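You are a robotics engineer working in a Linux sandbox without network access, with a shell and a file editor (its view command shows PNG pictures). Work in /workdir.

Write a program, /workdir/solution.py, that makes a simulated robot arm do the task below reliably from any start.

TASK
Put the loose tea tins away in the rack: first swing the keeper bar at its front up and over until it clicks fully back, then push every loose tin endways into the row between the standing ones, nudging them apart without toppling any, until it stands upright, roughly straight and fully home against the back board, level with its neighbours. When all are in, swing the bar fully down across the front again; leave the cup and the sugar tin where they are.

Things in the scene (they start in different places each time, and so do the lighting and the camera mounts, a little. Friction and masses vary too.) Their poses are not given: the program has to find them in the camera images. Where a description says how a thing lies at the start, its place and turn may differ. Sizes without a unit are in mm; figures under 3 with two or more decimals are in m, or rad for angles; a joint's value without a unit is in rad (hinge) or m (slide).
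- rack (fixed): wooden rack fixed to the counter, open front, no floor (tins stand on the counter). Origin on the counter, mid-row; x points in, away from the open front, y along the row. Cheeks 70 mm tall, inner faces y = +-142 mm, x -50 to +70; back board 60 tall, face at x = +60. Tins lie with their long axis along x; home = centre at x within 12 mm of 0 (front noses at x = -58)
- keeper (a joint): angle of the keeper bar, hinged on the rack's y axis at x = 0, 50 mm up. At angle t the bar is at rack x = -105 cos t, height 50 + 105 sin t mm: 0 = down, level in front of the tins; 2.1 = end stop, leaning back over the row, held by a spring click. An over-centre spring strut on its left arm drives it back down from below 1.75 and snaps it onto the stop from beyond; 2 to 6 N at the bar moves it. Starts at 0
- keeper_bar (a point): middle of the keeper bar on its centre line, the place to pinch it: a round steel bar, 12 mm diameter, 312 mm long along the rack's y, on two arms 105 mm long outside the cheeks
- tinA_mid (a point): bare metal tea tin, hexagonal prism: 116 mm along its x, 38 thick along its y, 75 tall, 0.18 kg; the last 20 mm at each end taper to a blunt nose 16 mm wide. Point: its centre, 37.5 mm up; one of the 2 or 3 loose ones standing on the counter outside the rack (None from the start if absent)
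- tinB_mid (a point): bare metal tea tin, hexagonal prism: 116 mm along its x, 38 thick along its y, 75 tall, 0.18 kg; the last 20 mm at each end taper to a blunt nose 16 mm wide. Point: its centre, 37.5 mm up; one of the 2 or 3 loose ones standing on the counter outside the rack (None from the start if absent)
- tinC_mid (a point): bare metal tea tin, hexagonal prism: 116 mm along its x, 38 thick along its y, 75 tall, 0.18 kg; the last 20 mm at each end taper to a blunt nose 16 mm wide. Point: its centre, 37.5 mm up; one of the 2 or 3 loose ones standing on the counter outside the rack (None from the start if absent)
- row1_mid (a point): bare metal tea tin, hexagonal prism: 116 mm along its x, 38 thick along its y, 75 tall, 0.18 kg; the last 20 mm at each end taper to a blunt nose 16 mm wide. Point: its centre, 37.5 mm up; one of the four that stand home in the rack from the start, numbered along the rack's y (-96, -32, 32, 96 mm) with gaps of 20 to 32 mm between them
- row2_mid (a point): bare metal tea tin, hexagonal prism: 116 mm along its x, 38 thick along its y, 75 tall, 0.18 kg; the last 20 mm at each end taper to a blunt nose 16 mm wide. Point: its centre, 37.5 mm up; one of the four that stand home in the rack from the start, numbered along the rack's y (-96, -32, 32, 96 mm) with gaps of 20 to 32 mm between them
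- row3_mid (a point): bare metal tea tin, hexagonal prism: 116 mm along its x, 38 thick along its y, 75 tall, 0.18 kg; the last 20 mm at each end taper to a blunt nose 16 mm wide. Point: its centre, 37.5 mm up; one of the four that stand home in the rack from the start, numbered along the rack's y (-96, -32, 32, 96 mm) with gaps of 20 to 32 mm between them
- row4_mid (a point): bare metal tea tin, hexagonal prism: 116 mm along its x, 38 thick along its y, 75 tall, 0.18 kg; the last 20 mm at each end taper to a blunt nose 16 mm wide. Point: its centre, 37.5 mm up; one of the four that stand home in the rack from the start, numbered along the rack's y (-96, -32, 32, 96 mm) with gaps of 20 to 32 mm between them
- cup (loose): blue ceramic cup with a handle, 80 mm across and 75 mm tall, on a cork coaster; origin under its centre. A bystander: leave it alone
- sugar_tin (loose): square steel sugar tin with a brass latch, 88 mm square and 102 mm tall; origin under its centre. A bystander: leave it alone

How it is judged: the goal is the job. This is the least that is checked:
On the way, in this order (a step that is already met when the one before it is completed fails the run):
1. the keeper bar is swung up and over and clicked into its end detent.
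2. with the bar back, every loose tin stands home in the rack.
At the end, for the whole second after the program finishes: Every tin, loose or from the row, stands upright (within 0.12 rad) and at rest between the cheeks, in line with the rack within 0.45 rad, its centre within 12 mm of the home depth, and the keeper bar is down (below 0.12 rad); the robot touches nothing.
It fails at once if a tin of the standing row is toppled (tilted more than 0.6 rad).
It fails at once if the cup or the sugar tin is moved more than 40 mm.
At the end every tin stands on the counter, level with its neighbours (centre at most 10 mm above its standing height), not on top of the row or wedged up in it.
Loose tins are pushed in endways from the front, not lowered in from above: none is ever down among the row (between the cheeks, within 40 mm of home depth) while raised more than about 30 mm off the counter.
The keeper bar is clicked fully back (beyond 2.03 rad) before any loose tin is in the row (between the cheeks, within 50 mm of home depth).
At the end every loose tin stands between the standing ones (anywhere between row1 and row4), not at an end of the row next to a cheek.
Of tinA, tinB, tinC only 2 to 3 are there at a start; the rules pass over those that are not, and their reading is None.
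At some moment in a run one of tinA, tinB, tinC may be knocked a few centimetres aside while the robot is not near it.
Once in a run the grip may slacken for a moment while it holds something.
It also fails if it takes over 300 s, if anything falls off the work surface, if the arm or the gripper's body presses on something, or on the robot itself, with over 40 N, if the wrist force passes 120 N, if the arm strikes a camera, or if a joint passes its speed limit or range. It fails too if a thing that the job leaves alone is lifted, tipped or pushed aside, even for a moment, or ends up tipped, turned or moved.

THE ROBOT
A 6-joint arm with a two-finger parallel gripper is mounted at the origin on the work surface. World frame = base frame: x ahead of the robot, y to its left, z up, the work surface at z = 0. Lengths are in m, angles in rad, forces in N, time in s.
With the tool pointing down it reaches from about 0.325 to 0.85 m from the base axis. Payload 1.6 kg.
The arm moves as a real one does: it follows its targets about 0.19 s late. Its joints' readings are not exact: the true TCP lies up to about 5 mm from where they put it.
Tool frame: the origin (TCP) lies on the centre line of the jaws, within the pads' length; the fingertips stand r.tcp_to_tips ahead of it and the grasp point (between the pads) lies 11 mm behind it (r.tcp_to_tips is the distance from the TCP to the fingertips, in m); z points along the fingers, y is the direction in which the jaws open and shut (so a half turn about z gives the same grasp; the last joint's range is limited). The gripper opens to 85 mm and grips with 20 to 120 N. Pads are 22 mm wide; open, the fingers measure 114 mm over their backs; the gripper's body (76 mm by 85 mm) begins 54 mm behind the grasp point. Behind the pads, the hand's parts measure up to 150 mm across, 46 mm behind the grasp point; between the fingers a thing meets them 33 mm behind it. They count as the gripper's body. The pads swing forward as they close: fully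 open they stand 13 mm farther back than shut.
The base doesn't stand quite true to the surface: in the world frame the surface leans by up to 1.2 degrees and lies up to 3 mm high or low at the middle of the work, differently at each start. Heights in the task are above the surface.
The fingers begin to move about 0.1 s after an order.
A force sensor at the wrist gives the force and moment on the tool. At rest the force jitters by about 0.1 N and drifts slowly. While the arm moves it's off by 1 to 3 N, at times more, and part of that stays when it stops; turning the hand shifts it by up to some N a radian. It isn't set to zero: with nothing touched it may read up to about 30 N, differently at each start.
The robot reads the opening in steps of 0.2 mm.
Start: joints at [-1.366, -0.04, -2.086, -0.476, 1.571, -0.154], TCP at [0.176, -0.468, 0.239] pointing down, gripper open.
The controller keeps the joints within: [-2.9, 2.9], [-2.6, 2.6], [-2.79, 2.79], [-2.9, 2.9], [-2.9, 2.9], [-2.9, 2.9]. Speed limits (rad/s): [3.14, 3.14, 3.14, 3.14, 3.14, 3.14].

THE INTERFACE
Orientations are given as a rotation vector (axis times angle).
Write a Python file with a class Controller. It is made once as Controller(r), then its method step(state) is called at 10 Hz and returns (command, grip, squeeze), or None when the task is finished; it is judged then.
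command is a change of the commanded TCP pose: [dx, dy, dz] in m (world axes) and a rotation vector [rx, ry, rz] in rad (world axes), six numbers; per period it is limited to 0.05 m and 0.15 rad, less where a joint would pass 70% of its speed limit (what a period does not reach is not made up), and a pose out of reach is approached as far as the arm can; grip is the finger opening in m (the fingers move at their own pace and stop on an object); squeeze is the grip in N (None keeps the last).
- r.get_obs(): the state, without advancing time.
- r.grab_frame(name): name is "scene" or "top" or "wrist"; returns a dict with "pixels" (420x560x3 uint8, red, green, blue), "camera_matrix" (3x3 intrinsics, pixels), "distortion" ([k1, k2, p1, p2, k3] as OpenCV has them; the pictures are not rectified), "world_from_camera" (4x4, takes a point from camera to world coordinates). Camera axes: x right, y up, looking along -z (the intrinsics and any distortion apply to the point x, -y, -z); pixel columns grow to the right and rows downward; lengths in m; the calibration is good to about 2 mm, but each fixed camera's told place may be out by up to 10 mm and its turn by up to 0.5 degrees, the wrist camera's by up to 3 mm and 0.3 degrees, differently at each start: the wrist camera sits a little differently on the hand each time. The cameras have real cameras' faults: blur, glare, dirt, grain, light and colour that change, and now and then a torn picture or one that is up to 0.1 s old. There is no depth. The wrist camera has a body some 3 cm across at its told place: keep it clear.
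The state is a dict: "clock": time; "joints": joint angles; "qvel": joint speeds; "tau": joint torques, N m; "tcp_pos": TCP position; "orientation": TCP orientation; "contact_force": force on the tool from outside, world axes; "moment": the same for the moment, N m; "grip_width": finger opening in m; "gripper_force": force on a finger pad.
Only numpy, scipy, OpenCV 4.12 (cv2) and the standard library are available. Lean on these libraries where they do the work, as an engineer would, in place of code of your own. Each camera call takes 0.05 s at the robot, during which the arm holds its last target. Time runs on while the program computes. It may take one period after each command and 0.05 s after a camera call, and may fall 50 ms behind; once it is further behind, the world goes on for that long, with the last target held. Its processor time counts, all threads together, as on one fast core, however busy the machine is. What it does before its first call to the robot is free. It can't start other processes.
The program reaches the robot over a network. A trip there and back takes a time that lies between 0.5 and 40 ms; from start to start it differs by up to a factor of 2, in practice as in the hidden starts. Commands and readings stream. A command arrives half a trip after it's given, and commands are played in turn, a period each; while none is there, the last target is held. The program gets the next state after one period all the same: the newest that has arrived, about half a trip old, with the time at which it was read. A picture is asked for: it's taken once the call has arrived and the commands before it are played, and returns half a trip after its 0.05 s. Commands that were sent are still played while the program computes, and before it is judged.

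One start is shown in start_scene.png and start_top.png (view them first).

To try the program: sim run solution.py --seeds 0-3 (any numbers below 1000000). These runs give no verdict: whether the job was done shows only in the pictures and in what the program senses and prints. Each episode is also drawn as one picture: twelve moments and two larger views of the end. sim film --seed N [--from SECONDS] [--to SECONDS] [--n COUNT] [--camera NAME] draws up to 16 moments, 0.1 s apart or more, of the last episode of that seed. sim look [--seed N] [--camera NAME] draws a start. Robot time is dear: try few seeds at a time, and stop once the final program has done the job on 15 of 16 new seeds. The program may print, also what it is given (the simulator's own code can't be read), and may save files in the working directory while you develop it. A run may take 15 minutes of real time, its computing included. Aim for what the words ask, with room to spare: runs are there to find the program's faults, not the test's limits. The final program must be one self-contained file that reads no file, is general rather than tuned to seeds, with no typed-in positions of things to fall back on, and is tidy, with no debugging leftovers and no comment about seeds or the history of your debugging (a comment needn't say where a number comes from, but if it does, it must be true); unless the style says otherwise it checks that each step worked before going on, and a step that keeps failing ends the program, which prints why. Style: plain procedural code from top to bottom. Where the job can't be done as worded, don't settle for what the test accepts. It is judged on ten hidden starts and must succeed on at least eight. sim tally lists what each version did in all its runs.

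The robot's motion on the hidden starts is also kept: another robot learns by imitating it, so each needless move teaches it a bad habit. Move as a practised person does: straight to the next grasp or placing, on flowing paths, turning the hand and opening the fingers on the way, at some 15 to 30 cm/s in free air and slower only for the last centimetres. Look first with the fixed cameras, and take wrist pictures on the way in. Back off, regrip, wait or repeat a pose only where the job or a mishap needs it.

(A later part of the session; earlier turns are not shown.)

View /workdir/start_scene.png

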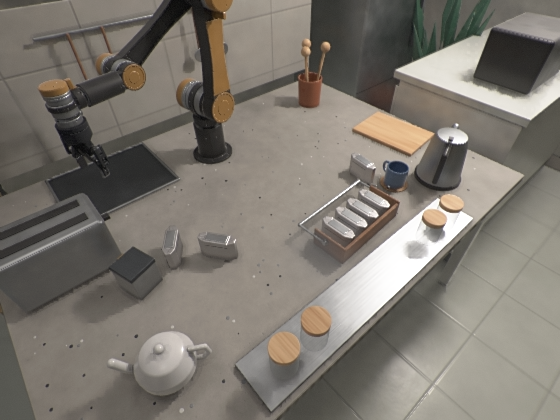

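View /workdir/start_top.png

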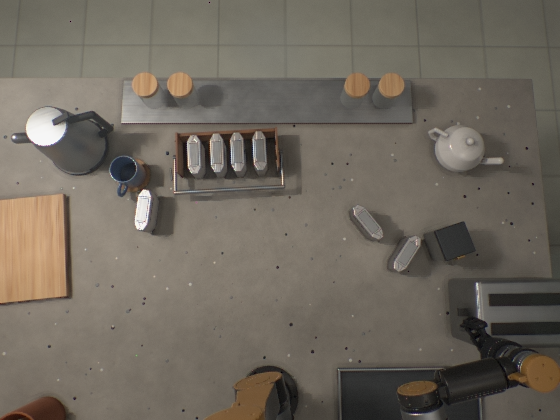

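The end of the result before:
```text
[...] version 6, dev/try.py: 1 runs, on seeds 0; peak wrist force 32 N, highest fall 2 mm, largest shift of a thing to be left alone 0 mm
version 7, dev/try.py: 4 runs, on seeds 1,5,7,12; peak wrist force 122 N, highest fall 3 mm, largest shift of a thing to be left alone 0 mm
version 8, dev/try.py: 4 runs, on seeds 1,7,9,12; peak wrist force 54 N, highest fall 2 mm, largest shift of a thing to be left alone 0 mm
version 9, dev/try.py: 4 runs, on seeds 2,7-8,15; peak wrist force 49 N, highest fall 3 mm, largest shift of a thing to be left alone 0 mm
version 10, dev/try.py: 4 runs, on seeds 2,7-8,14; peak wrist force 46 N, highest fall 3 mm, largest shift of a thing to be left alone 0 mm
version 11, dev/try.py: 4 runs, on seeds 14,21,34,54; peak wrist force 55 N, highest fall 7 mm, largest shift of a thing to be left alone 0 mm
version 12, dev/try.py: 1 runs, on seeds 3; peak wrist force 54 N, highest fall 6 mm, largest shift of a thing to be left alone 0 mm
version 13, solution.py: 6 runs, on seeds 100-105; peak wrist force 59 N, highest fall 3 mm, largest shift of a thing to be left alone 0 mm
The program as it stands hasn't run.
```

```bash
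cd /workdir/dev; sed -n 318,715p main.py
```

```bash
cd /workdir/dev; cat ../o.txt; diff <(grep -v '#DBG' main.py) ../solution.py; ls data/r*.pkl; for s in 2 15 54 21 34; do grep push data/r$s.txt; done
```

```text
    shift = rack - world.rack
    shift[3] = 0
    world.loose = [tin + shift for tin in world.loose]
    world.cup, world.sugar = world.cup + shift[:2], world.sugar + shift[:2]
    world.rack = rack


def look_at_row(arm, world, rack):
    """The rack's pose from a wrist picture of the untouched row, or None."""
    frame = picture(arm, "wrist")
    centres = np.array([tin[:3] for tin in world.row])
    shifts = []
    for centre in to_world(rack, centres):
        if sample(frame["clear"], project(frame, centre + [0, 0, TIN_HEIGHT])[None, None]) > 0:
            lid = find_lids(frame, np.r_[centre, rack[3]], (0.028, 0.028), [0], 0.002)[0]
            shifts.append((lid[4], lid[:3] - centre))
    if not shifts:
        return None
    start = rack + np.r_[max(shifts, key=lambda s: s[0])[1], 0]
    points = np.vstack([at_height(LID_POINTS, TIN_HEIGHT) + centre for centre in centres])

    def place(p, model):
        return to_world(start + p[:4], model + np.outer(model[:, 1], [0, 0, p[4]]))

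    change, share = fit_edges(frame, place, points, np.tile(LID_NORMALS, (4, 1)),
                              [0.005, 0.005, 0.008, 0.01, 0.005], (9, 5, 3, 2))
    print('row fit', start + change[:4], share)  #DBG
    return start + change[:4] if share > 0.4 else None


def look_at_tin(arm, pose, reach):
    """The pose of the tin standing within reach of `pose`, from a wrist picture, or None."""
    frame = picture(arm, "wrist")
    angles = np.arange(-9, 10) * 0.07 if reach < 0.04 else np.arange(-22, 23) * 0.07
    # Close up, a lid may be no brighter than the counter and show only as an outline.
    lid = find_lids(frame, pose, (reach, reach), angles, 0.0015, signed=False)[0]
    pose, share = fit_tin(frame, lid, 0.008)
    print('tin fit', pose, lid[4], share)  #DBG
    return pose if lid[4] > 0.5 and share > 0.45 else None


def update_loose(world, frame, held=None):
    """Follow loose tins that have been knocked aside; one hidden by the arm keeps its pose."""
    shift = np.r_[world.rack[:3] - world.rack_from_top[:3], 0]
    seen = [tin + shift for tin in scan_for_tins(frame) if not inside_rack(world.rack, tin + shift, 0.075)]
    seen = [tin for tin in seen if held is None or np.linalg.norm(tin[:2] - held[:2]) > 0.03]
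    pairs = sorted((np.linalg.norm(new[:2] - old[:2]), i, j)
                   for i, old in enumerate(world.loose) for j, new in enumerate(seen))
    old_left, new_left = set(range(len(world.loose))), set(range(len(seen)))
    for distance, i, j in pairs:
        if distance < 0.13 and i in old_left and j in new_left:
            if distance > 0.012: print('KNOCK', distance)  #DBG
            world.loose[i] = seen[j]
            old_left.remove(i)
            new_left.remove(j)
    unclaimed = len(world.gaps) - len(world.loose) - (held is not None)
    world.loose += [seen[j] for j in sorted(new_left) if min(likeness(frame, seen[j] - shift)) > 0.6][:unclaimed]
    print('loose', len(world.loose), 'hidden', old_left, 'new', new_left)  #DBG


def inside_rack(rack, tin, front):
    """Whether a pose lies in the rack, or less than `front` ahead of its middle."""
    x, y, _ = to_local(rack, tin)
    return -front < x < 0.08 and abs(y) < BAR_HALF


def update_row(world, frame):
    """Measure those tins of the row that show an end in a top or wrist picture."""
    from_top = frame["camera"] == "top"
    rack, reaches = (world.rack_from_top, (2, 1.5)) if from_top else (world.rack, (4, 2, 2))
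    got = []  #DBG
    for i, tin in enumerate(world.row):
        window = np.r_[to_world(rack, [-0.034, tin[1], 0]), rack[3]]
        lid = find_lids(frame, window, (0.040, 0.015), np.arange(-6, 7) * 0.06, 0.002)[0]
        pose = fit_tin(frame, lid, 0, reaches)[0]
        got.append('-')  #DBG
        x, y, _ = to_local(rack, pose)
        ends = likeness(frame, pose)
        # From above, a part of the arm can pass for one end of a tin that stands out, but not for both.
        sure = min(ends) if from_top and x < STANDS_OUT else max(ends)
        if lid[4] > 0.22 and sure > 0.5:
            world.row[i] = np.array([x, y, 0, pose[3] - rack[3]])
            got[-1] = '[%.0f %.0f %.2f]' % (*world.row[i][:2] * 1e3, world.row[i][3])  #DBG
    print('  row', frame["camera"], *got)  #DBG


def standing_out(world):
    """The index of the tin that stands farthest out of the row, or None if all are home."""
    index = int(np.argmin([tin[0] for tin in world.row]))
    return index if world.row[index][0] < STANDS_OUT else None


def check_row(arm, world, camera):
    """The index of a tin that stands out of the row in two pictures running, or None."""
    for _ in range(2):
        update_row(world, picture(arm, camera))
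        if standing_out(world) is None:
            break
    return standing_out(world)


# ---------------------------------------------------------------- planning

MAP_CELL, MAP_CORNER, MAP_SHAPE = 0.004, np.array([0.0, -0.9]), (250, 450)


def distance_map(polygons):
    free = np.full(MAP_SHAPE, 255, np.uint8)
    for polygon in polygons:
        cv2.fillPoly(free, [np.round((polygon - MAP_CORNER) / MAP_CELL)[:, ::-1].astype(np.int32)], 0)
    return cv2.distanceTransform(free, cv2.DIST_L2, 5) * MAP_CELL


def obstacle_maps(world, others):
    """Distances to what is in the way of the fingers, of the wider hand above them, and to the raised keeper."""
    def on_rack(polygon):
        return turn(polygon, world.rack[3]) + world.rack[:2]

    keeper = on_rack(box(0.010, 0.065, -BAR_HALF - 0.006, BAR_HALF + 0.020))
    rack = on_rack(box(-TIN_HALF, 0.070, -BAR_HALF - 0.006, BAR_HALF + 0.020))
    tins = [turn(TIN, tin[3]) + tin[:2] for tin in others + [in_rack(world, t) for t in world.row]]
    low = [rack, world.cup, world.sugar] + tins
    return distance_map(low), distance_map([keeper, world.sugar]), distance_map([keeper])


def clearance(distances, hands, shape):
    """Least distance from points fixed to the hand to the obstacles, for hand poses (..., 4)."""
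    spots = (hands[..., :2] @ [1, 1j])[..., None] + np.exp(1j * hands[..., 3:]) * (shape @ [1, 1j])
    rows = np.clip((spots.real - MAP_CORNER[0]) / MAP_CELL + 0.5, 0, MAP_SHAPE[0] - 1).astype(int)
    columns = np.clip((spots.imag - MAP_CORNER[1]) / MAP_CELL + 0.5, 0, MAP_SHAPE[1] - 1).astype(int)
    return distances[rows, columns].min(-1)


OPEN_FINGERS = outline(box(-0.014, 0.014, -0.048, 0.048), 0.012)[0]
WIDE_HAND = outline(box(-0.020, 0.020, -0.064, 0.064), 0.04)[0]
HELD_TIN = np.vstack([TIN, [[0, 0.019], [0, -0.019]], box(-0.039, -0.011, -0.038, 0.038)]) + [GRIP_BACK, 0]


def hand_over(pose, forward, z, heading=0.0):
    """The hand pose at a height over a point on a thing's x axis."""
    return np.r_[to_world(pose, [forward, 0, z]), pose[3] + heading]


def curves(start, end, pulls, runs, turns, count):
    """Cubic curves that leave by `pulls` and arrive along the end's heading; each turns within a part of its way."""
    u = np.linspace(0, 1, count)[:, None]
    second = end[:2] - runs[:, None] * turn([1, 0], end[3])
    xy = ((1 - u) ** 3 * start[:2] + 3 * u * (1 - u) ** 2 * (start[:2] + pulls)[:, None]
          + 3 * u * u * (1 - u) * second[:, None] + u ** 3 * end[:2])
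    part = np.clip((u - turns[:, None, :1]) / np.diff(turns)[:, None], 0, 1)
    heading = start[3] + (end[3] - start[3]) * part * part * (3 - 2 * part)
    way = np.cumsum(np.linalg.norm(np.diff(xy, axis=1, prepend=xy[:, :1]), axis=2), 1)[..., None]
    return np.concatenate([xy, start[2] + (end[2] - start[2]) * way / way[:, -1:], heading], 2)


def plan_carry(start, end, low_map, high_map):
    """The shortest smooth way for a held tin that keeps clear of the maps' obstacles: (cost, path) or None."""
    span = np.linalg.norm(end[:2] - start[:2])
    direct = (end[:2] - start[:2]) / 3
    pulls = [direct] + [turn([size, 0], a) for size in (0.12, 0.26, 0.42) for a in np.arange(12) * np.pi / 6]
    runs = (0.04, 0.25 * span + 0.01, 0.5 * span + 0.03)
    options = itertools.product(pulls, runs, ((0, 0.9), (0, 0.55), (0.35, 0.92)))
    pulls, runs, turns = (np.array(column) for column in zip(*options))
    paths = curves(start, end, pulls, runs, turns, 26)
    room = np.minimum(clearance(low_map, paths, HELD_TIN), clearance(high_map, paths, WIDE_HAND) + 0.010)
    # Near its two ends a way may be as tight as they are.
    needed = np.minimum(0.014, np.minimum(room[:, :1] - 0.003 + np.arange(26) * 0.002,
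                                          room[:, -1:] - 0.005 + np.arange(26)[::-1] * 0.002))
    radius = np.linalg.norm(paths[..., :2], axis=2)
    # Other kitchen things stand farther out than the tins, so neither hand nor nose may swing outward.
    nose = paths[..., :2] + (GRIP_BACK + TIN_HALF) * np.stack([np.cos(paths[..., 3]), np.sin(paths[..., 3])], -1)
    extent = np.maximum(np.abs(paths[..., :2]), np.abs(nose))
    good = ((room >= needed) & (room > 0) & (radius > min(MIN_REACH, radius[0, 0], radius[0, -1]) - 0.005)
            & (extent < np.maximum(extent[0, 0], extent[0, -1]) + 0.015).all(2)).all(1)
    if not good.any():
        return None
    steps = np.diff(paths, axis=1) * METRIC
    bends = np.abs(wrap(np.diff(np.arctan2(steps[..., 1], steps[..., 0])))).sum(1)
    cost = np.linalg.norm(steps, axis=2).sum(1) + 0.02 * bends + 0.5 * np.maximum(0.03 - room, 0).sum(1)
    k = np.where(good, cost, np.inf).argmin()
    return cost[k], curves(start, end, pulls[k:k + 1], runs[k:k + 1], turns[k:k + 1], 80)[0]


def plan_slot(world, tin, to_come):
    """Where a tin goes: (gap number, index in the row, y at which its nose enters, final y).

    When the row is to be full the middle gap is filled first: entered last, it would have to
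    shift three slanted tins on either side, which lock against the cheeks.
    """
    full = to_come + 1 == len(world.gaps)
    side = to_local(world.rack, tin)[1]
    gap = min(world.gaps, key=lambda g: ((g == 1) != full, (1 - g) * side))
    index = gap + 1 + sum(g not in world.gaps for g in range(gap))
    left, right = world.row[index - 1], world.row[index]
    final = (left[1] + right[1]) / 2
    if full:
        # Alongside the inner neighbour, so that only the outer one has to give way.
        final = (right[1] - TIN_WIDTH, final, left[1] + TIN_WIDTH)[gap]
        place = (gap - 1) * 2 * TIN_WIDTH
        final = np.clip(final, place - 0.003, place + 0.003)
    noses = [t[1] - TIN_HALF * np.sin(t[3]) for t in (left, right)]
    play = max((noses[1] - noses[0]) / 2 - NOSE_WIDTH - 0.010, 0)
    return gap, index, np.clip(final, np.mean(noses) - play, np.mean(noses) + play), final


def add_to_row(world, gap, index, y):
    """Note a new tin in the row, and shift its neighbours as it will have shifted them."""
    world.gaps.remove(gap)
    world.row.insert(index, np.array([RELEASE_X, y, 0, 0]))
    for i in range(index + 1, len(world.row)):
        world.row[i][1] = max(world.row[i][1], world.row[i - 1][1] + TIN_WIDTH)
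    for i in range(index - 1, -1, -1):
        world.row[i][1] = min(world.row[i][1], world.row[i + 1][1] - TIN_WIDTH)


def hand_for_tin(arm, world, x, y, lift):
    """The hand pose that puts a held tin's centre at a place in the rack."""
    return in_rack(world, np.array([x - GRIP_BACK, y, arm.grip_z + lift, 0]))


def line_up(arm, world, entry):
    """The hand pose with a held tin's nose just short of the row, and of any tin knocked out of it."""
    out = standing_out(world)
    return hand_for_tin(arm, world, LINE_UP_X + (0 if out is None else world.row[out][0]), entry, 0.006)


def grasp_room(hand, low_map, high_map):
    """The room around the open hand at a grasp."""
    return min(clearance(low_map, hand, OPEN_FINGERS), clearance(high_map, hand, WIDE_HAND) + 0.008)


def choose_tin(arm, world):
    """The index of the tin to fetch next, and its pose with x along the end that will lead."""
    options = []
    for i, tin in enumerate(world.loose):
        low_map, high_map, _ = obstacle_maps(world, world.loose[:i] + world.loose[i + 1:])
        entry = plan_slot(world, tin, len(world.loose) - 1)[2]
        end = line_up(arm, world, entry)
        blocked = clearance(low_map, end, HELD_TIN) < 0.006
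        bearing = np.arctan2(tin[1], tin[0])
        for flip in (0, np.pi):
            pose = np.r_[tin[:3], bearing + wrap(tin[3] + flip - bearing)]
            hand = hand_over(pose, -GRIP_BACK, GRIP_Z)
            if abs(pose[3] - bearing) > WRIST_TURN:
                continue
            carry = plan_carry(hand, end, low_map, high_map)
            cost = (distance_to(arm.pose, hand) + 60 * max(0.014 - grasp_room(hand, low_map, high_map), 0)
                    + (carry[0] if carry else 1.0 + distance_to(hand, end)) + 5 * blocked)
            print('   option', i, pose, 'room %.3f' % grasp_room(hand, low_map, high_map), carry and round(carry[0], 2), round(cost, 2))  #DBG
            options.append((cost, i, pose))
    return min(options, key=lambda option: option[0])[1:]


def way_along(path):
    return np.r_[0, np.cumsum(np.linalg.norm(np.diff(path, axis=0) * METRIC, axis=1))]


def rounded(path):
    """The path in even steps, with its corners rounded."""
    way = way_along(path)
    even = np.linspace(0, way[-1], int(way[-1] / 0.003) + 2)
    path = np.stack([np.interp(even, way, column) for column in path.T], 1)
    padded = np.pad(path, ((16, 16), (0, 0)), "reflect", reflect_type="odd")
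    return ndimage.gaussian_filter1d(padded, 3, axis=0)[16:-16]


def way_to_row(world, start, end):
    """A held tin's way to the line-up: just above the counter where there is room, else over the things."""
    low_map, high_map, keeper_map = obstacle_maps(world, world.loose)
    if distance_to(start, end) < 0.09:
        return np.array([start, end])
    carry = plan_carry(start, end, low_map, high_map)
    if carry:
        path = carry[1]
        way = way_along(path)
        path[:, 2] += np.interp(way, [0, 0.008, way[-1] / 2, way[-1]], [0, 0.008, 0.008, 0])
        return path
    carry = plan_carry(start, end, keeper_map, distance_map([]))
    lift = [0, 0, 0.125 if carry else 0.170, 0]
    print('HIGH carry', bool(carry))  #DBG
    return np.vstack([start, (carry[1] if carry else np.array([start, end])) + lift, end])


# ------------------------------------------------------------------ motion

def hand_rotation(heading):
    return Rotation.from_euler("xz", [np.pi, heading])


def measured_pose(arm):
    axes = Rotation.from_rotvec(arm.state["orientation"]).as_matrix()
    return np.r_[arm.state["tcp_pos"], arm.pose[3] + wrap(np.arctan2(axes[1, 0], axes[0, 0]) - arm.pose[3])]


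def command(arm, pose):
    """One period: move the commanded pose to `pose`."""
    rotation = hand_rotation(pose[3])
    change = np.r_[pose[:3] - arm.pose[:3], (rotation * arm.rotation.inv()).as_rotvec()]
    arm.velocity = (pose - arm.pose) * METRIC / PERIOD
    arm.pose, arm.rotation = np.array(pose), rotation
    yield change, arm.grip, arm.squeeze


def stopping_speed(distance):
    half_step = ACCELERATION * PERIOD / 2
    return min(np.sqrt(2 * ACCELERATION * distance + half_step ** 2) - half_step, distance / PERIOD)


def steer(arm, goal, speed):
    """One period towards a goal, within the limits of speed and acceleration."""
    way = (goal - arm.pose) * METRIC
    distance = np.linalg.norm(way) + 1e-9
    change = way / distance * min(speed, stopping_speed(distance)) - arm.velocity
    change *= min(1, 1.4 * ACCELERATION * PERIOD / (np.linalg.norm(change) + 1e-9))
    yield from command(arm, arm.pose + (arm.velocity + change) * PERIOD / METRIC)


def glide(arm, goal, speed, blend=0.0003):
    """Head for a goal until within `blend` of it; the next move rounds the corner."""
    while distance_to(arm.pose, goal) > blend:
        yield from steer(arm, goal, speed)


def timed(path, speeds):
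    """One pose per period along a dense path, from rest to rest, slower in its bends."""
    steps = np.diff(path, axis=0) * METRIC
    lengths = np.linalg.norm(steps, axis=1) + 1e-9
    bend = np.linalg.norm(np.diff(steps / lengths[:, None], axis=0), axis=1) / lengths[1:]
    speed = np.minimum(speeds, np.r_[0, np.maximum(np.sqrt(ACCELERATION / (bend + 1e-6)), SLOW), 0])
    for i in range(1, len(path)):
        speed[i] = min(speed[i], np.sqrt(speed[i - 1] ** 2 + 2 * ACCELERATION * lengths[i - 1]))
    for i in range(len(path) - 2, -1, -1):
        speed[i] = min(speed[i], np.sqrt(speed[i + 1] ** 2 + 2 * ACCELERATION * lengths[i]))
    times = np.r_[0, np.cumsum(2 * lengths / (speed[1:] + speed[:-1]))]
    ticks = np.linspace(0, times[-1], int(np.ceil(times[-1] / PERIOD)) + 1)[1:]
    return np.stack([np.interp(ticks, times, column) for column in path.T], 1)


def wait(arm, periods):
    for _ in range(periods):
        yield from command(arm, arm.pose)


def pinch(arm, width, squeeze):
    """Close the fingers; returns whether they met something of about that width."""
    arm.grip, arm.squeeze = 0.0, squeeze
    for _ in range(12):
        yield from wait(arm, 1)
        now = arm.state["grip_width"]
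        if arm.state["gripper_force"] > 0.4 * squeeze and now < width + 0.010 or now < width - 0.005:
            break
    return holding(arm, width)


def holding(arm, width):
    return width - 0.005 < arm.state["grip_width"] < width + 0.010


def let_go(arm, opening, clear):
    """Open the fingers, waiting only until they are `clear` apart."""
    arm.grip = opening
    for _ in range(10):
        yield from wait(arm, 1)
        if arm.state["grip_width"] > clear:
            break


def force(arm, world):
    """The force on the hand along the rack's axes, relative to the last zeroing."""
    return turn_level(arm.state["contact_force"] - arm.force_zero, -world.rack[3])


def recoil(arm, goal):
    """Take the load off at once: one period straight to a nearby pose, then at rest."""
    yield from command(arm, goal)
    arm.velocity = np.zeros(4)


def come_down(arm, pose, hand_at, look):
    """Travel to a thing and start down on it, correcting its pose from wrist pictures on the way.

    hand_at(pose, z) is the hand's pose over it, look(pose, misses) a new pose or None.
    Returns the pose once two pictures agree, or None.
    """
    yield from glide(arm, hand_at(pose, TRAVEL_Z), FAST, 0.025)
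    last, misses = None, 0
    for _ in range(40):
        lined_up = distance_to(arm.pose, hand_at(pose, arm.pose[2] - pose[2])) < 0.03
        yield from steer(arm, hand_at(pose, GATE_Z if lined_up and not misses else TRAVEL_Z - 0.02), 0.08)
        here = measured_pose(arm)
        if distance_to(here, hand_at(pose, here[2] - pose[2])) > 0.03:
            continue
        seen = look(pose, misses)
        if seen is None:
            misses += 1
            if misses > 4:
                return None
        elif last is not None and distance_to(seen * [1, 1, 0.5, 1], last * [1, 1, 0.5, 1]) < 0.004:
```

```text
seed 100: ran (39.08 s, 0.67 s of it while the program computed)
  peaks (forces smoothed over 0.04 s; joint_speed as a share of its limit): {'wrist_N': 47.96, 'joint_speed': 0.39}
  printed:
    Done: put away 2 tins.
seed 101: ran (53.82 s, 0.69 s of it while the program computed)
  peaks (forces smoothed over 0.04 s; joint_speed as a share of its limit): {'wrist_N': 53.93, 'joint_speed': 0.41}
  printed:
    A tin has been knocked out of the row; pushing it home.
    Done: put away 3 tins.
seed 102: stopped at 38.23 s: the arm or the gripper's body pressed on something with over 40 N (gripper body on tinA_c1) (38.23 s, 0.72 s of it while the program computed)
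  peaks (forces smoothed over 0.04 s; joint_speed as a share of its limit): {'wrist_N': 49.02, 'joint_speed': 0.35}
seed 103: ran (37.67 s, 0.64 s of it while the program computed)
  peaks (forces smoothed over 0.04 s; joint_speed as a share of its limit): {'wrist_N': 58.87, 'joint_speed': 0.4}
  printed:
    Done: put away 2 tins.
seed 104: ran (47.06 s, 0.78 s of it while the program computed)
  peaks (forces smoothed over 0.04 s; joint_speed as a share of its limit): {'wrist_N': 34.09, 'joint_speed': 0.37}
  printed:
    Done: put away 3 tins.
seed 105: ran (53.11 s, 0.65 s of it while the program computed)
  peaks (forces smoothed over 0.04 s; joint_speed as a share of its limit): {'wrist_N': 48.69, 'joint_speed': 0.33}
  printed:
    A tin stands out of the row; pushing it home.
    Done: put away 3 tins.
seed 100 drawn, picture: /workdir/pics/film_92_100.png
seed 101 drawn, picture: /workdir/pics/film_92_101.png
seed 102 drawn, picture: /workdir/pics/film_92_102.png
seed 103 drawn, picture: /workdir/pics/film_92_103.png
seed 104 drawn, picture: /workdir/pics/film_92_104.png
seed 105 drawn, picture: /workdir/pics/film_92_105.png
6 run
ls: cannot access 'data/r*.pkl': No such file or directory
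grep: data/r2.txt: No such file or directory
grep: data/r15.txt: No such file or directory
grep: data/r54.txt: No such file or directory
grep: data/r21.txt: No such file or directory
grep: data/r34.txt: No such file or directory
```

```bash
cd /workdir; sim tally | tail -2; ls data/r*.pkl; for s in 2 15 54 21 34 14 8; do echo $s; grep push data/r$s.txt; done; cd dev; python3 lg.py 15 0 60 | grep push_home -A0 | head -150
```

```bash
cd /workdir; sim film --seed 102 --from 37.2 --to 38.3 --n 4 --camera scene
```

```text
version 12, dev/try.py: 1 runs, on seeds 3; peak wrist force 54 N, highest fall 6 mm, largest shift of a thing to be left alone 0 mm
version 13, solution.py as it stands: 6 runs, on seeds 100-105; peak wrist force 59 N, highest fall 3 mm, largest shift of a thing to be left alone 0 mm
data/r0.pkl
data/r1.pkl
data/r12.pkl
data/r14.pkl
data/r15.pkl
data/r2.pkl
data/r21.pkl
data/r3.pkl
data/r34.pkl
data/r5.pkl
data/r54.pkl
data/r7.pkl
data/r8.pkl
data/r9.pkl
2
    17.9 push 0.0026 [-11.0418   0.1428   5.7479]
    27.8 push 0.0013 [-21.5081  -1.9881  16.8972]
    39.1 push 0.0038 [-12.4529   0.4146   6.6408]
15
    17.6 push 0.0022 [-9.7809 -0.174   5.0934]
    28.5 push 0.001 [-17.3517  -1.469   13.8588]
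    39.2 push 0.0034 [-10.9896   0.6477   6.0857]
54
    17.1 push 0.003 [-12.211    1.2862   4.5832]
    27.1 push 0.0007 [-13.7772  -0.9503   5.5054]
    39.5 A tin has been knocked out of the row; pushing it home.
    43.2 push 0.0037 [-15.7963   2.3736  14.1684]
21
    17.2 push 0.0019 [-7.458  -0.8453  2.8246]
    27.2 push 0.0023 [-16.6134  -2.1848   9.172 ]
    39.1 push 0.001 [-14.6171  -0.6578   5.3434]
34
    18.5 push 0.0022 [-13.9085   0.6798   6.8539]
    29.1 push 0.0012 [-12.3879  -0.7736   6.0184]
    39.8 push 0.0029 [-7.6146  1.1016  4.0633]
14
    17.1 push 0.0026 [-11.3905   0.5371   6.7266]
    26.4 push 0.0033 [-7.1794  0.4261  4.1557]
    38.5 push 0.0013 [-13.9852  -0.5428   7.9075]
8
    17.5 push 0.0024 [-15.6346   0.3018   9.699 ]
    27.4 push 0.0028 [-10.4874   0.3341   5.7823]
    39.0 push 0.0016 [-9.7361 -0.5851  5.1399]
15.24 c  -84.3    2.2   51.9 h-0.00 m  -76.4    1.3   53.9 F  -0.4   0.1   0.2 w 48.0 g 0 el_row/push_home/glide/steer
15.34 c  -98.2    2.2   50.1 h-0.00 m  -76.4    1.3   53.8 F  -0.3   0.1   0.1 w 48.0 g 0 el_row/push_home/glide/steer
15.44 c -112.1    2.2   48.3 h-0.00 m  -79.2    1.5   52.7 F   0.4  -0.4   0.6 w 48.0 g 0 el_row/push_home/glide/steer
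15.54 c -124.0    2.2   46.8 h0.00 m  -87.7    1.9   51.3 F  -0.0  -0.1   0.6 w 48.0 g 0 el_row/push_home/glide/steer
15.64 c -130.0    2.2   46.0 h0.00 m  -99.4    2.1   49.8 F  -0.8   0.3   0.0 w 48.0 g 0 el_row/push_home/glide/steer
15.74 c -130.0    2.2   46.0 h0.00 m -111.8    2.1   48.1 F  -0.2   0.1  -0.2 w 48.0 g 0 ay/level_row/push_home/steer
15.84 c -130.0    2.2   46.0 h0.00 m -121.9    2.1   46.8 F  -0.6   0.4  -0.0 w 48.0 g 0 ay/level_row/push_home/steer
15.94 c -130.0    2.2   46.0 h0.00 m -127.4    1.9   46.4 F  -0.5  -0.5   0.3 w 38.4 g 0 ay/level_row/push_home/steer
16.04 c -124.0    2.2   46.0 h0.00 m -129.4    1.7   46.4 F  -0.3  -0.3  -0.0 w 23.4 g 0 ay/level_row/push_home/steer
16.14 c -118.0    2.2   46.0 h0.00 m -130.1    1.5   46.5 F  -0.5  -0.0   0.2 w 8.5 g 0 ay/level_row/push_home/steer
16.24 c -112.0    2.2   46.0 h0.00 m -128.7    1.4   47.0 F  -0.4   0.3   0.1 w 0.0 g 0 ay/level_row/push_home/steer
16.34 c -106.0    2.2   46.0 h0.00 m -124.0    1.0   47.3 F  -0.4   0.4  -0.2 w 0.0 g 0 ay/level_row/push_home/steer
16.44 c -100.0    2.2   46.0 h0.00 m -118.7    0.3   47.0 F  -2.0   0.1   1.1 w 0.0 g 1 ay/level_row/push_home/steer
16.54 c  -94.0    2.2   46.0 h0.00 m -112.9    0.0   46.8 F  -2.2   0.1   0.7 w 0.0 g 1 ay/level_row/push_home/steer
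16.64 c  -88.0    2.2   46.0 h0.00 m -106.9    0.4   46.6 F  -1.9  -0.2   1.2 w 0.0 g 1 ay/level_row/push_home/steer
16.74 c  -82.0    2.2   46.0 h0.00 m -100.9    0.8   46.6 F  -2.2   0.1   0.9 w 0.0 g 1 ay/level_row/push_home/steer
16.84 c  -76.0    2.2   46.0 h0.00 m  -94.9    1.0   46.5 F  -2.1  -0.2   1.0 w 0.0 g 1 ay/level_row/push_home/steer
16.94 c  -70.0    2.2   46.0 h0.00 m  -88.8    1.2   46.5 F  -2.0  -0.4   0.8 w 0.0 g 1 ay/level_row/push_home/steer
17.04 c  -68.8    2.2   46.0 h0.00 m  -82.8    1.3   46.5 F  -1.6  -0.1   1.0 w 0.0 g 1 ay/level_row/push_home/steer
17.14 c  -67.6    2.2   46.0 h0.00 m  -76.9    1.3   46.5 F  -0.7   0.2   0.3 w 0.0 g 1 ay/level_row/push_home/steer
17.24 c  -66.4    2.2   46.0 h0.00 m  -72.6    1.3   46.5 F  -1.4  -0.1   0.2 w 0.0 g 1 ay/level_row/push_home/steer
17.34 c  -65.2    2.2   46.0 h0.00 m  -70.2    1.3   46.5 F  -1.6  -0.4   0.3 w 0.0 g 1 ay/level_row/push_home/steer
17.44 c  -64.0    2.2   46.0 h0.00 m  -68.5    1.4   46.5 F  -1.7  -0.3   0.0 w 0.0 g 1 ay/level_row/push_home/steer
17.54 c  -62.8    2.2   46.0 h0.00 m  -67.2    1.3   46.5 F  -1.3  -0.1   0.1 w 0.0 g 0 ay/level_row/push_home/steer
17.64 c  -69.8    2.2   46.0 h0.00 m  -66.8    1.4   46.0 F -10.1  -0.4   5.1 w 0.0 g 5 y/level_row/push_home/recoil
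17.74 c  -77.3    2.2   49.4 h0.00 m  -66.7    1.5   45.3 F -16.2  -1.1   9.0 w 0.0 g 8 el_row/push_home/glide/steer
17.84 c  -81.5    2.2   60.4 h0.00 m  -66.9    1.5   45.5 F   0.3  -0.2  -0.6 w 0.0 g 0 ay/level_row/push_home/steer
17.94 c  -81.8    2.2   78.9 h0.00 m  -71.0    2.4   47.0 F  -0.4  -0.1  -0.0 w 0.0 g 0 ay/level_row/push_home/steer
18.04 c  -81.2    2.2   98.9 h0.00 m  -76.3    2.7   52.8 F  -1.1   0.0   0.1 w 0.0 g 0 ay/level_row/push_home/steer
18.14 c  -80.5    2.2  118.9 h0.00 m  -79.6    2.8   64.1 F  -0.6  -0.7  -0.7 w 0.0 g 0 ay/level_row/push_home/steer
18.24 c  -79.9    2.2  138.9 h0.00 m  -81.6    2.8   79.5 F  -0.0  -0.7  -1.1 w 0.0 g 0 ay/level_row/push_home/steer
18.34 c  -79.3    2.2  156.9 h0.00 m  -81.5    2.8   98.0 F  -0.4  -0.2  -0.0 w 0.0 g 0 ay/level_row/push_home/steer
--
26.20 c  -84.3   79.0   51.9 h-0.00 m  -76.6   79.1   53.8 F  -0.3  -0.4   0.1 w 48.0 g 0 el_row/push_home/glide/steer
26.30 c  -98.2   79.0   50.1 h-0.00 m  -76.7   79.3   53.7 F  -0.3  -0.1   0.1 w 48.0 g 0 el_row/push_home/glide/steer
26.40 c -112.1   79.0   48.3 h-0.00 m  -79.3   78.9   52.7 F  -0.3  -0.2   0.1 w 48.0 g 0 el_row/push_home/glide/steer
26.50 c -124.0   79.0   46.8 h0.00 m  -87.6   78.2   51.3 F   0.3  -0.3   0.2 w 48.0 g 0 el_row/push_home/glide/steer
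26.60 c -130.0   79.0   46.0 h0.00 m  -99.3   78.1   49.7 F  -0.3  -0.2   0.2 w 48.0 g 0 el_row/push_home/glide/steer
26.70 c -130.0   79.0   46.0 h0.00 m -111.6   78.0   48.1 F  -0.6  -0.5  -0.2 w 48.0 g 0 ay/level_row/push_home/steer
26.80 c -130.0   79.0   46.0 h0.00 m -121.7   78.0   46.8 F  -0.8  -0.0   0.1 w 48.0 g 0 ay/level_row/push_home/steer
26.90 c -130.0   79.0   46.0 h0.00 m -127.2   78.0   46.4 F  -0.6   0.1   0.1 w 38.4 g 0 ay/level_row/push_home/steer
27.00 c -124.0   79.0   46.0 h0.00 m -129.3   78.1   46.4 F  -0.4   0.2   0.0 w 23.4 g 0 ay/level_row/push_home/steer
27.10 c -118.0   79.0   46.0 h0.00 m -130.0   78.1   46.4 F  -0.6  -0.2   0.1 w 8.5 g 0 ay/level_row/push_home/steer
27.20 c -112.0   79.0   46.0 h0.00 m -128.7   78.2   47.0 F  -0.7  -0.1   0.6 w 0.0 g 0 ay/level_row/push_home/steer
27.30 c -106.0   79.0   46.0 h0.00 m -124.2   78.7   47.3 F  -1.0  -0.4   0.6 w 0.0 g 0 ay/level_row/push_home/steer
27.40 c -100.0   79.0   46.0 h0.00 m -118.8   78.8   47.1 F  -1.8  -0.1   1.4 w 0.0 g 1 ay/level_row/push_home/steer
27.50 c  -94.0   79.0   46.0 h0.00 m -113.4   78.7   46.5 F  -4.0  -0.1   1.7 w 0.0 g 2 ay/level_row/push_home/steer
27.60 c  -88.0   79.0   46.0 h0.00 m -107.3   78.6   46.5 F  -4.2  -0.6   1.7 w 0.0 g 2 ay/level_row/push_home/steer
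27.70 c  -82.0   79.0   46.0 h0.00 m -101.1   78.4   46.5 F  -4.9  -0.2   2.5 w 0.0 g 2 ay/level_row/push_home/steer
27.80 c  -76.0   79.0   46.0 h0.00 m  -95.0   78.3   46.5 F  -3.7   0.1   1.9 w -0.0 g 2 ay/level_row/push_home/steer
27.90 c  -70.0   79.0   46.0 h0.00 m  -88.8   78.2   46.5 F  -1.8  -0.3   0.1 w 0.0 g 1 ay/level_row/push_home/steer
28.00 c  -68.8   79.0   46.0 h0.00 m  -82.7   78.1   46.5 F  -1.8   0.1  -0.1 w 0.0 g 1 ay/level_row/push_home/steer
28.10 c  -67.6   79.0   46.0 h0.00 m  -76.8   78.1   46.6 F  -1.6  -0.0  -1.0 w 0.0 g 0 ay/level_row/push_home/steer
28.20 c  -66.4   79.0   46.0 h0.00 m  -72.4   78.1   46.6 F  -1.3  -0.3  -0.4 w 0.0 g 0 ay/level_row/push_home/steer
28.30 c  -65.2   79.0   46.0 h0.00 m  -70.1   78.1   46.6 F  -1.7  -0.4  -0.2 w 0.0 g 0 ay/level_row/push_home/steer
28.40 c  -64.0   79.0   46.0 h0.00 m  -68.5   78.1   46.6 F  -1.3  -0.2   0.4 w 0.0 g 0 ay/level_row/push_home/steer
28.50 c  -71.0   79.0   46.0 h0.00 m  -68.0   78.1   46.2 F -17.7  -1.3  13.9 w -0.0 g 8 y/level_row/push_home/recoil
28.60 c  -78.6   79.0   49.4 h0.00 m  -67.9   78.1   46.0 F -29.9  -1.9  25.2 w -0.0 g 15 el_row/push_home/glide/steer
28.70 c  -82.8   79.0   60.4 h0.00 m  -68.1   78.1   46.1 F  -7.1  -0.1   7.0 w -0.0 g 4 ay/level_row/push_home/steer
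28.80 c  -83.1   79.0   78.9 h0.00 m  -72.1   77.8   47.1 F  -0.5  -0.1  -0.8 w 0.0 g 0 ay/level_row/push_home/steer
28.90 c  -82.4   79.0   98.9 h0.00 m  -77.3   77.4   52.6 F  -0.7   0.1  -0.8 w 0.0 g 0 ay/level_row/push_home/steer
29.00 c  -81.8   79.0  118.9 h0.00 m  -80.6   77.4   64.0 F  -0.6  -0.1  -0.9 w 0.0 g 0 ay/level_row/push_home/steer
29.10 c  -81.2   79.0  138.9 h0.00 m  -82.6   77.3   79.4 F  -1.4  -1.0   0.2 w 0.0 g 0 ay/level_row/push_home/steer
29.20 c  -80.6   79.0  156.9 h0.00 m  -82.6   77.3   97.8 F  -0.7  -0.6   0.5 w 0.0 g 0 ay/level_row/push_home/steer
--
36.06 c  -84.3  -79.0   52.2 h-0.00 m  -76.0  -77.9   54.3 F  -0.4   0.2   0.1 w 48.0 g 0 el_row/push_home/glide/steer
36.16 c  -98.2  -79.0   50.3 h-0.00 m  -76.2  -78.2   54.2 F  -0.6   0.3   0.2 w 48.0 g 0 el_row/push_home/glide/steer
36.26 c -112.1  -79.0   48.4 h-0.00 m  -79.0  -78.6   53.1 F   0.2  -0.3   0.4 w 48.0 g 0 el_row/push_home/glide/steer
36.36 c -124.0  -79.0   46.8 h0.00 m  -87.5  -79.1   51.6 F   0.3  -0.7   0.9 w 48.0 g 0 el_row/push_home/glide/steer
36.46 c -130.0  -79.0   46.0 h0.00 m  -99.2  -79.3   49.9 F  -0.2  -0.3   0.0 w 48.0 g 0 el_row/push_home/glide/steer
36.56 c -130.0  -79.0   46.0 h0.00 m -111.6  -79.3   48.2 F  -0.6  -0.2   0.1 w 48.0 g 0 ay/level_row/push_home/steer
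36.66 c -130.0  -79.0   46.0 h0.00 m -121.7  -79.3   46.9 F  -1.4  -0.3   0.2 w 48.0 g 0 ay/level_row/push_home/steer
36.76 c -130.0  -79.0   46.0 h0.00 m -127.2  -79.5   46.4 F  -0.7  -0.1   0.3 w 38.4 g 0 ay/level_row/push_home/steer
36.86 c -124.0  -79.0   46.0 h0.00 m -129.3  -79.6   46.4 F  -0.4  -0.3   0.1 w 23.4 g 0 ay/level_row/push_home/steer
36.96 c -118.0  -79.0   46.0 h0.00 m -130.0  -79.7   46.4 F  -0.6  -0.1   0.2 w 8.5 g 0 ay/level_row/push_home/steer
37.06 c -115.5  -79.0   46.0 h0.00 m -128.7  -80.1   47.0 F  -0.8  -0.1   0.3 w 0.0 g 0 ay/level_row/push_home/steer
37.16 c -113.0  -79.0   46.0 h0.00 m -124.1  -80.5   47.3 F  -0.7   0.1   0.3 w 0.0 g 0 ay/level_row/push_home/steer
37.26 c -110.5  -79.0   46.0 h0.00 m -120.4  -81.2   46.9 F  -5.1  -0.4   2.4 w 0.0 g 2 ay/level_row/push_home/steer
37.36 c -108.0  -79.0   46.0 h0.00 m -117.5  -80.9   46.5 F  -4.9   0.3   2.8 w 0.0 g 2 ay/level_row/push_home/steer
37.46 c -105.5  -79.0   46.0 h0.00 m -114.5  -80.5   46.4 F  -5.4  -0.1   2.6 w 0.0 g 3 ay/level_row/push_home/steer
37.56 c -103.0  -79.0   46.0 h0.00 m -111.8  -80.4   46.4 F  -5.6   0.3   2.7 w 0.0 g 3 ay/level_row/push_home/steer
37.66 c -100.5  -79.0   46.0 h0.00 m -109.3  -80.4   46.4 F  -5.4  -0.2   3.1 w 0.0 g 3 ay/level_row/push_home/steer
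37.76 c  -98.0  -79.0   46.0 h0.00 m -106.8  -80.3   46.4 F  -5.7   0.4   3.2 w 0.0 g 3 ay/level_row/push_home/steer
37.86 c  -95.5  -79.0   46.0 h0.00 m -104.1  -80.3   46.4 F  -3.3  -0.2   0.2 w 0.0 g 1 ay/level_row/push_home/steer
37.96 c  -93.0  -79.0   46.0 h0.00 m -101.4  -80.1   46.5 F  -2.1   0.1  -0.5 w 0.0 g 1 ay/level_row/push_home/steer
38.06 c  -87.0  -79.0   46.0 h0.00 m  -98.7  -80.0   46.5 F  -1.4  -0.3  -0.6 w 0.0 g 1 ay/level_row/push_home/steer
38.16 c  -81.0  -79.0   46.0 h0.00 m  -96.1  -80.0   46.6 F  -1.9  -0.1  -0.4 w 0.0 g 1 ay/level_row/push_home/steer
38.26 c  -75.0  -79.0   46.0 h0.00 m  -92.4  -79.9   46.6 F  -1.7  -0.1   0.0 w 0.0 g 1 ay/level_row/push_home/steer
38.36 c  -70.0  -79.0   46.0 h0.00 m  -87.2  -79.9   46.6 F  -1.3  -0.8  -0.2 w 0.0 g 1 ay/level_row/push_home/steer
38.46 c  -68.8  -79.0   46.0 h0.00 m  -81.6  -79.9   46.6 F  -1.5  -0.3  -0.2 w 0.0 g 0 ay/level_row/push_home/steer
38.56 c  -67.6  -79.0   46.0 h0.00 m  -76.1  -79.9   46.6 F  -0.6   0.5   0.4 w 0.0 g 0 ay/level_row/push_home/steer
38.66 c  -66.4  -79.0   46.0 h0.00 m  -72.2  -79.9   46.6 F  -1.1  -0.3  -0.1 w 0.0 g 0 ay/level_row/push_home/steer
38.76 c  -65.2  -79.0   46.0 h0.00 m  -70.0  -79.9   46.6 F  -1.2   0.3   0.4 w 0.0 g 1 ay/level_row/push_home/steer
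38.86 c  -64.0  -79.0   46.0 h0.00 m  -68.4  -79.9   46.6 F  -1.2  -0.1   0.5 w 0.0 g 1 ay/level_row/push_home/steer
38.96 c  -62.8  -79.0   46.0 h0.00 m  -67.1  -79.9   46.6 F  -1.4  -0.1   0.7 w 0.0 g 1 ay/level_row/push_home/steer
39.06 c  -61.6  -79.0   46.0 h0.00 m  -65.9  -79.9   46.6 F  -1.2  -0.1   0.9 w 0.0 g 1 ay/level_row/push_home/steer
39.16 c  -68.6  -79.0   46.0 h0.00 m  -65.6  -79.7   45.9 F -11.4   0.3   6.2 w -0.0 g 5 y/level_row/push_home/recoil
39.26 c  -76.2  -79.0   49.4 h0.00 m  -65.6  -79.6   45.3 F -16.0   0.4   8.3 w -0.0 g 8 el_row/push_home/glide/steer
39.36 c  -80.4  -79.0   60.4 h0.00 m  -65.9  -79.6   45.3 F  -0.6  -0.2  -0.8 w -0.0 g 0 ay/level_row/push_home/steer
39.46 c  -80.7  -79.0   78.9 h0.00 m  -69.7  -78.4   47.0 F  -0.3   0.1  -0.5 w 0.0 g 0 ay/level_row/push_home/steer
39.56 c  -80.0  -79.0   98.9 h0.00 m  -75.0  -78.5   52.7 F  -0.3  -0.3  -0.5 w 0.0 g 0 ay/level_row/push_home/steer
39.66 c  -79.4  -79.0  118.9 h0.00 m  -78.2  -78.6   64.1 F  -0.5  -0.7  -0.6 w 0.0 g 0 ay/level_row/push_home/steer
39.76 c  -78.8  -79.0  138.9 h0.00 m  -80.2  -78.5   79.5 F  -0.7   0.5   0.4 w 0.0 g 0 ay/level_row/push_home/steer
39.86 c  -78.2  -79.0  156.9 h0.00 m  -80.2  -78.5   97.9 F  -0.7  -0.0   0.7 w 0.0 g 0 ay/level_row/push_home/steer
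```

```text
picture: /workdir/pics/part_2_102.png
```

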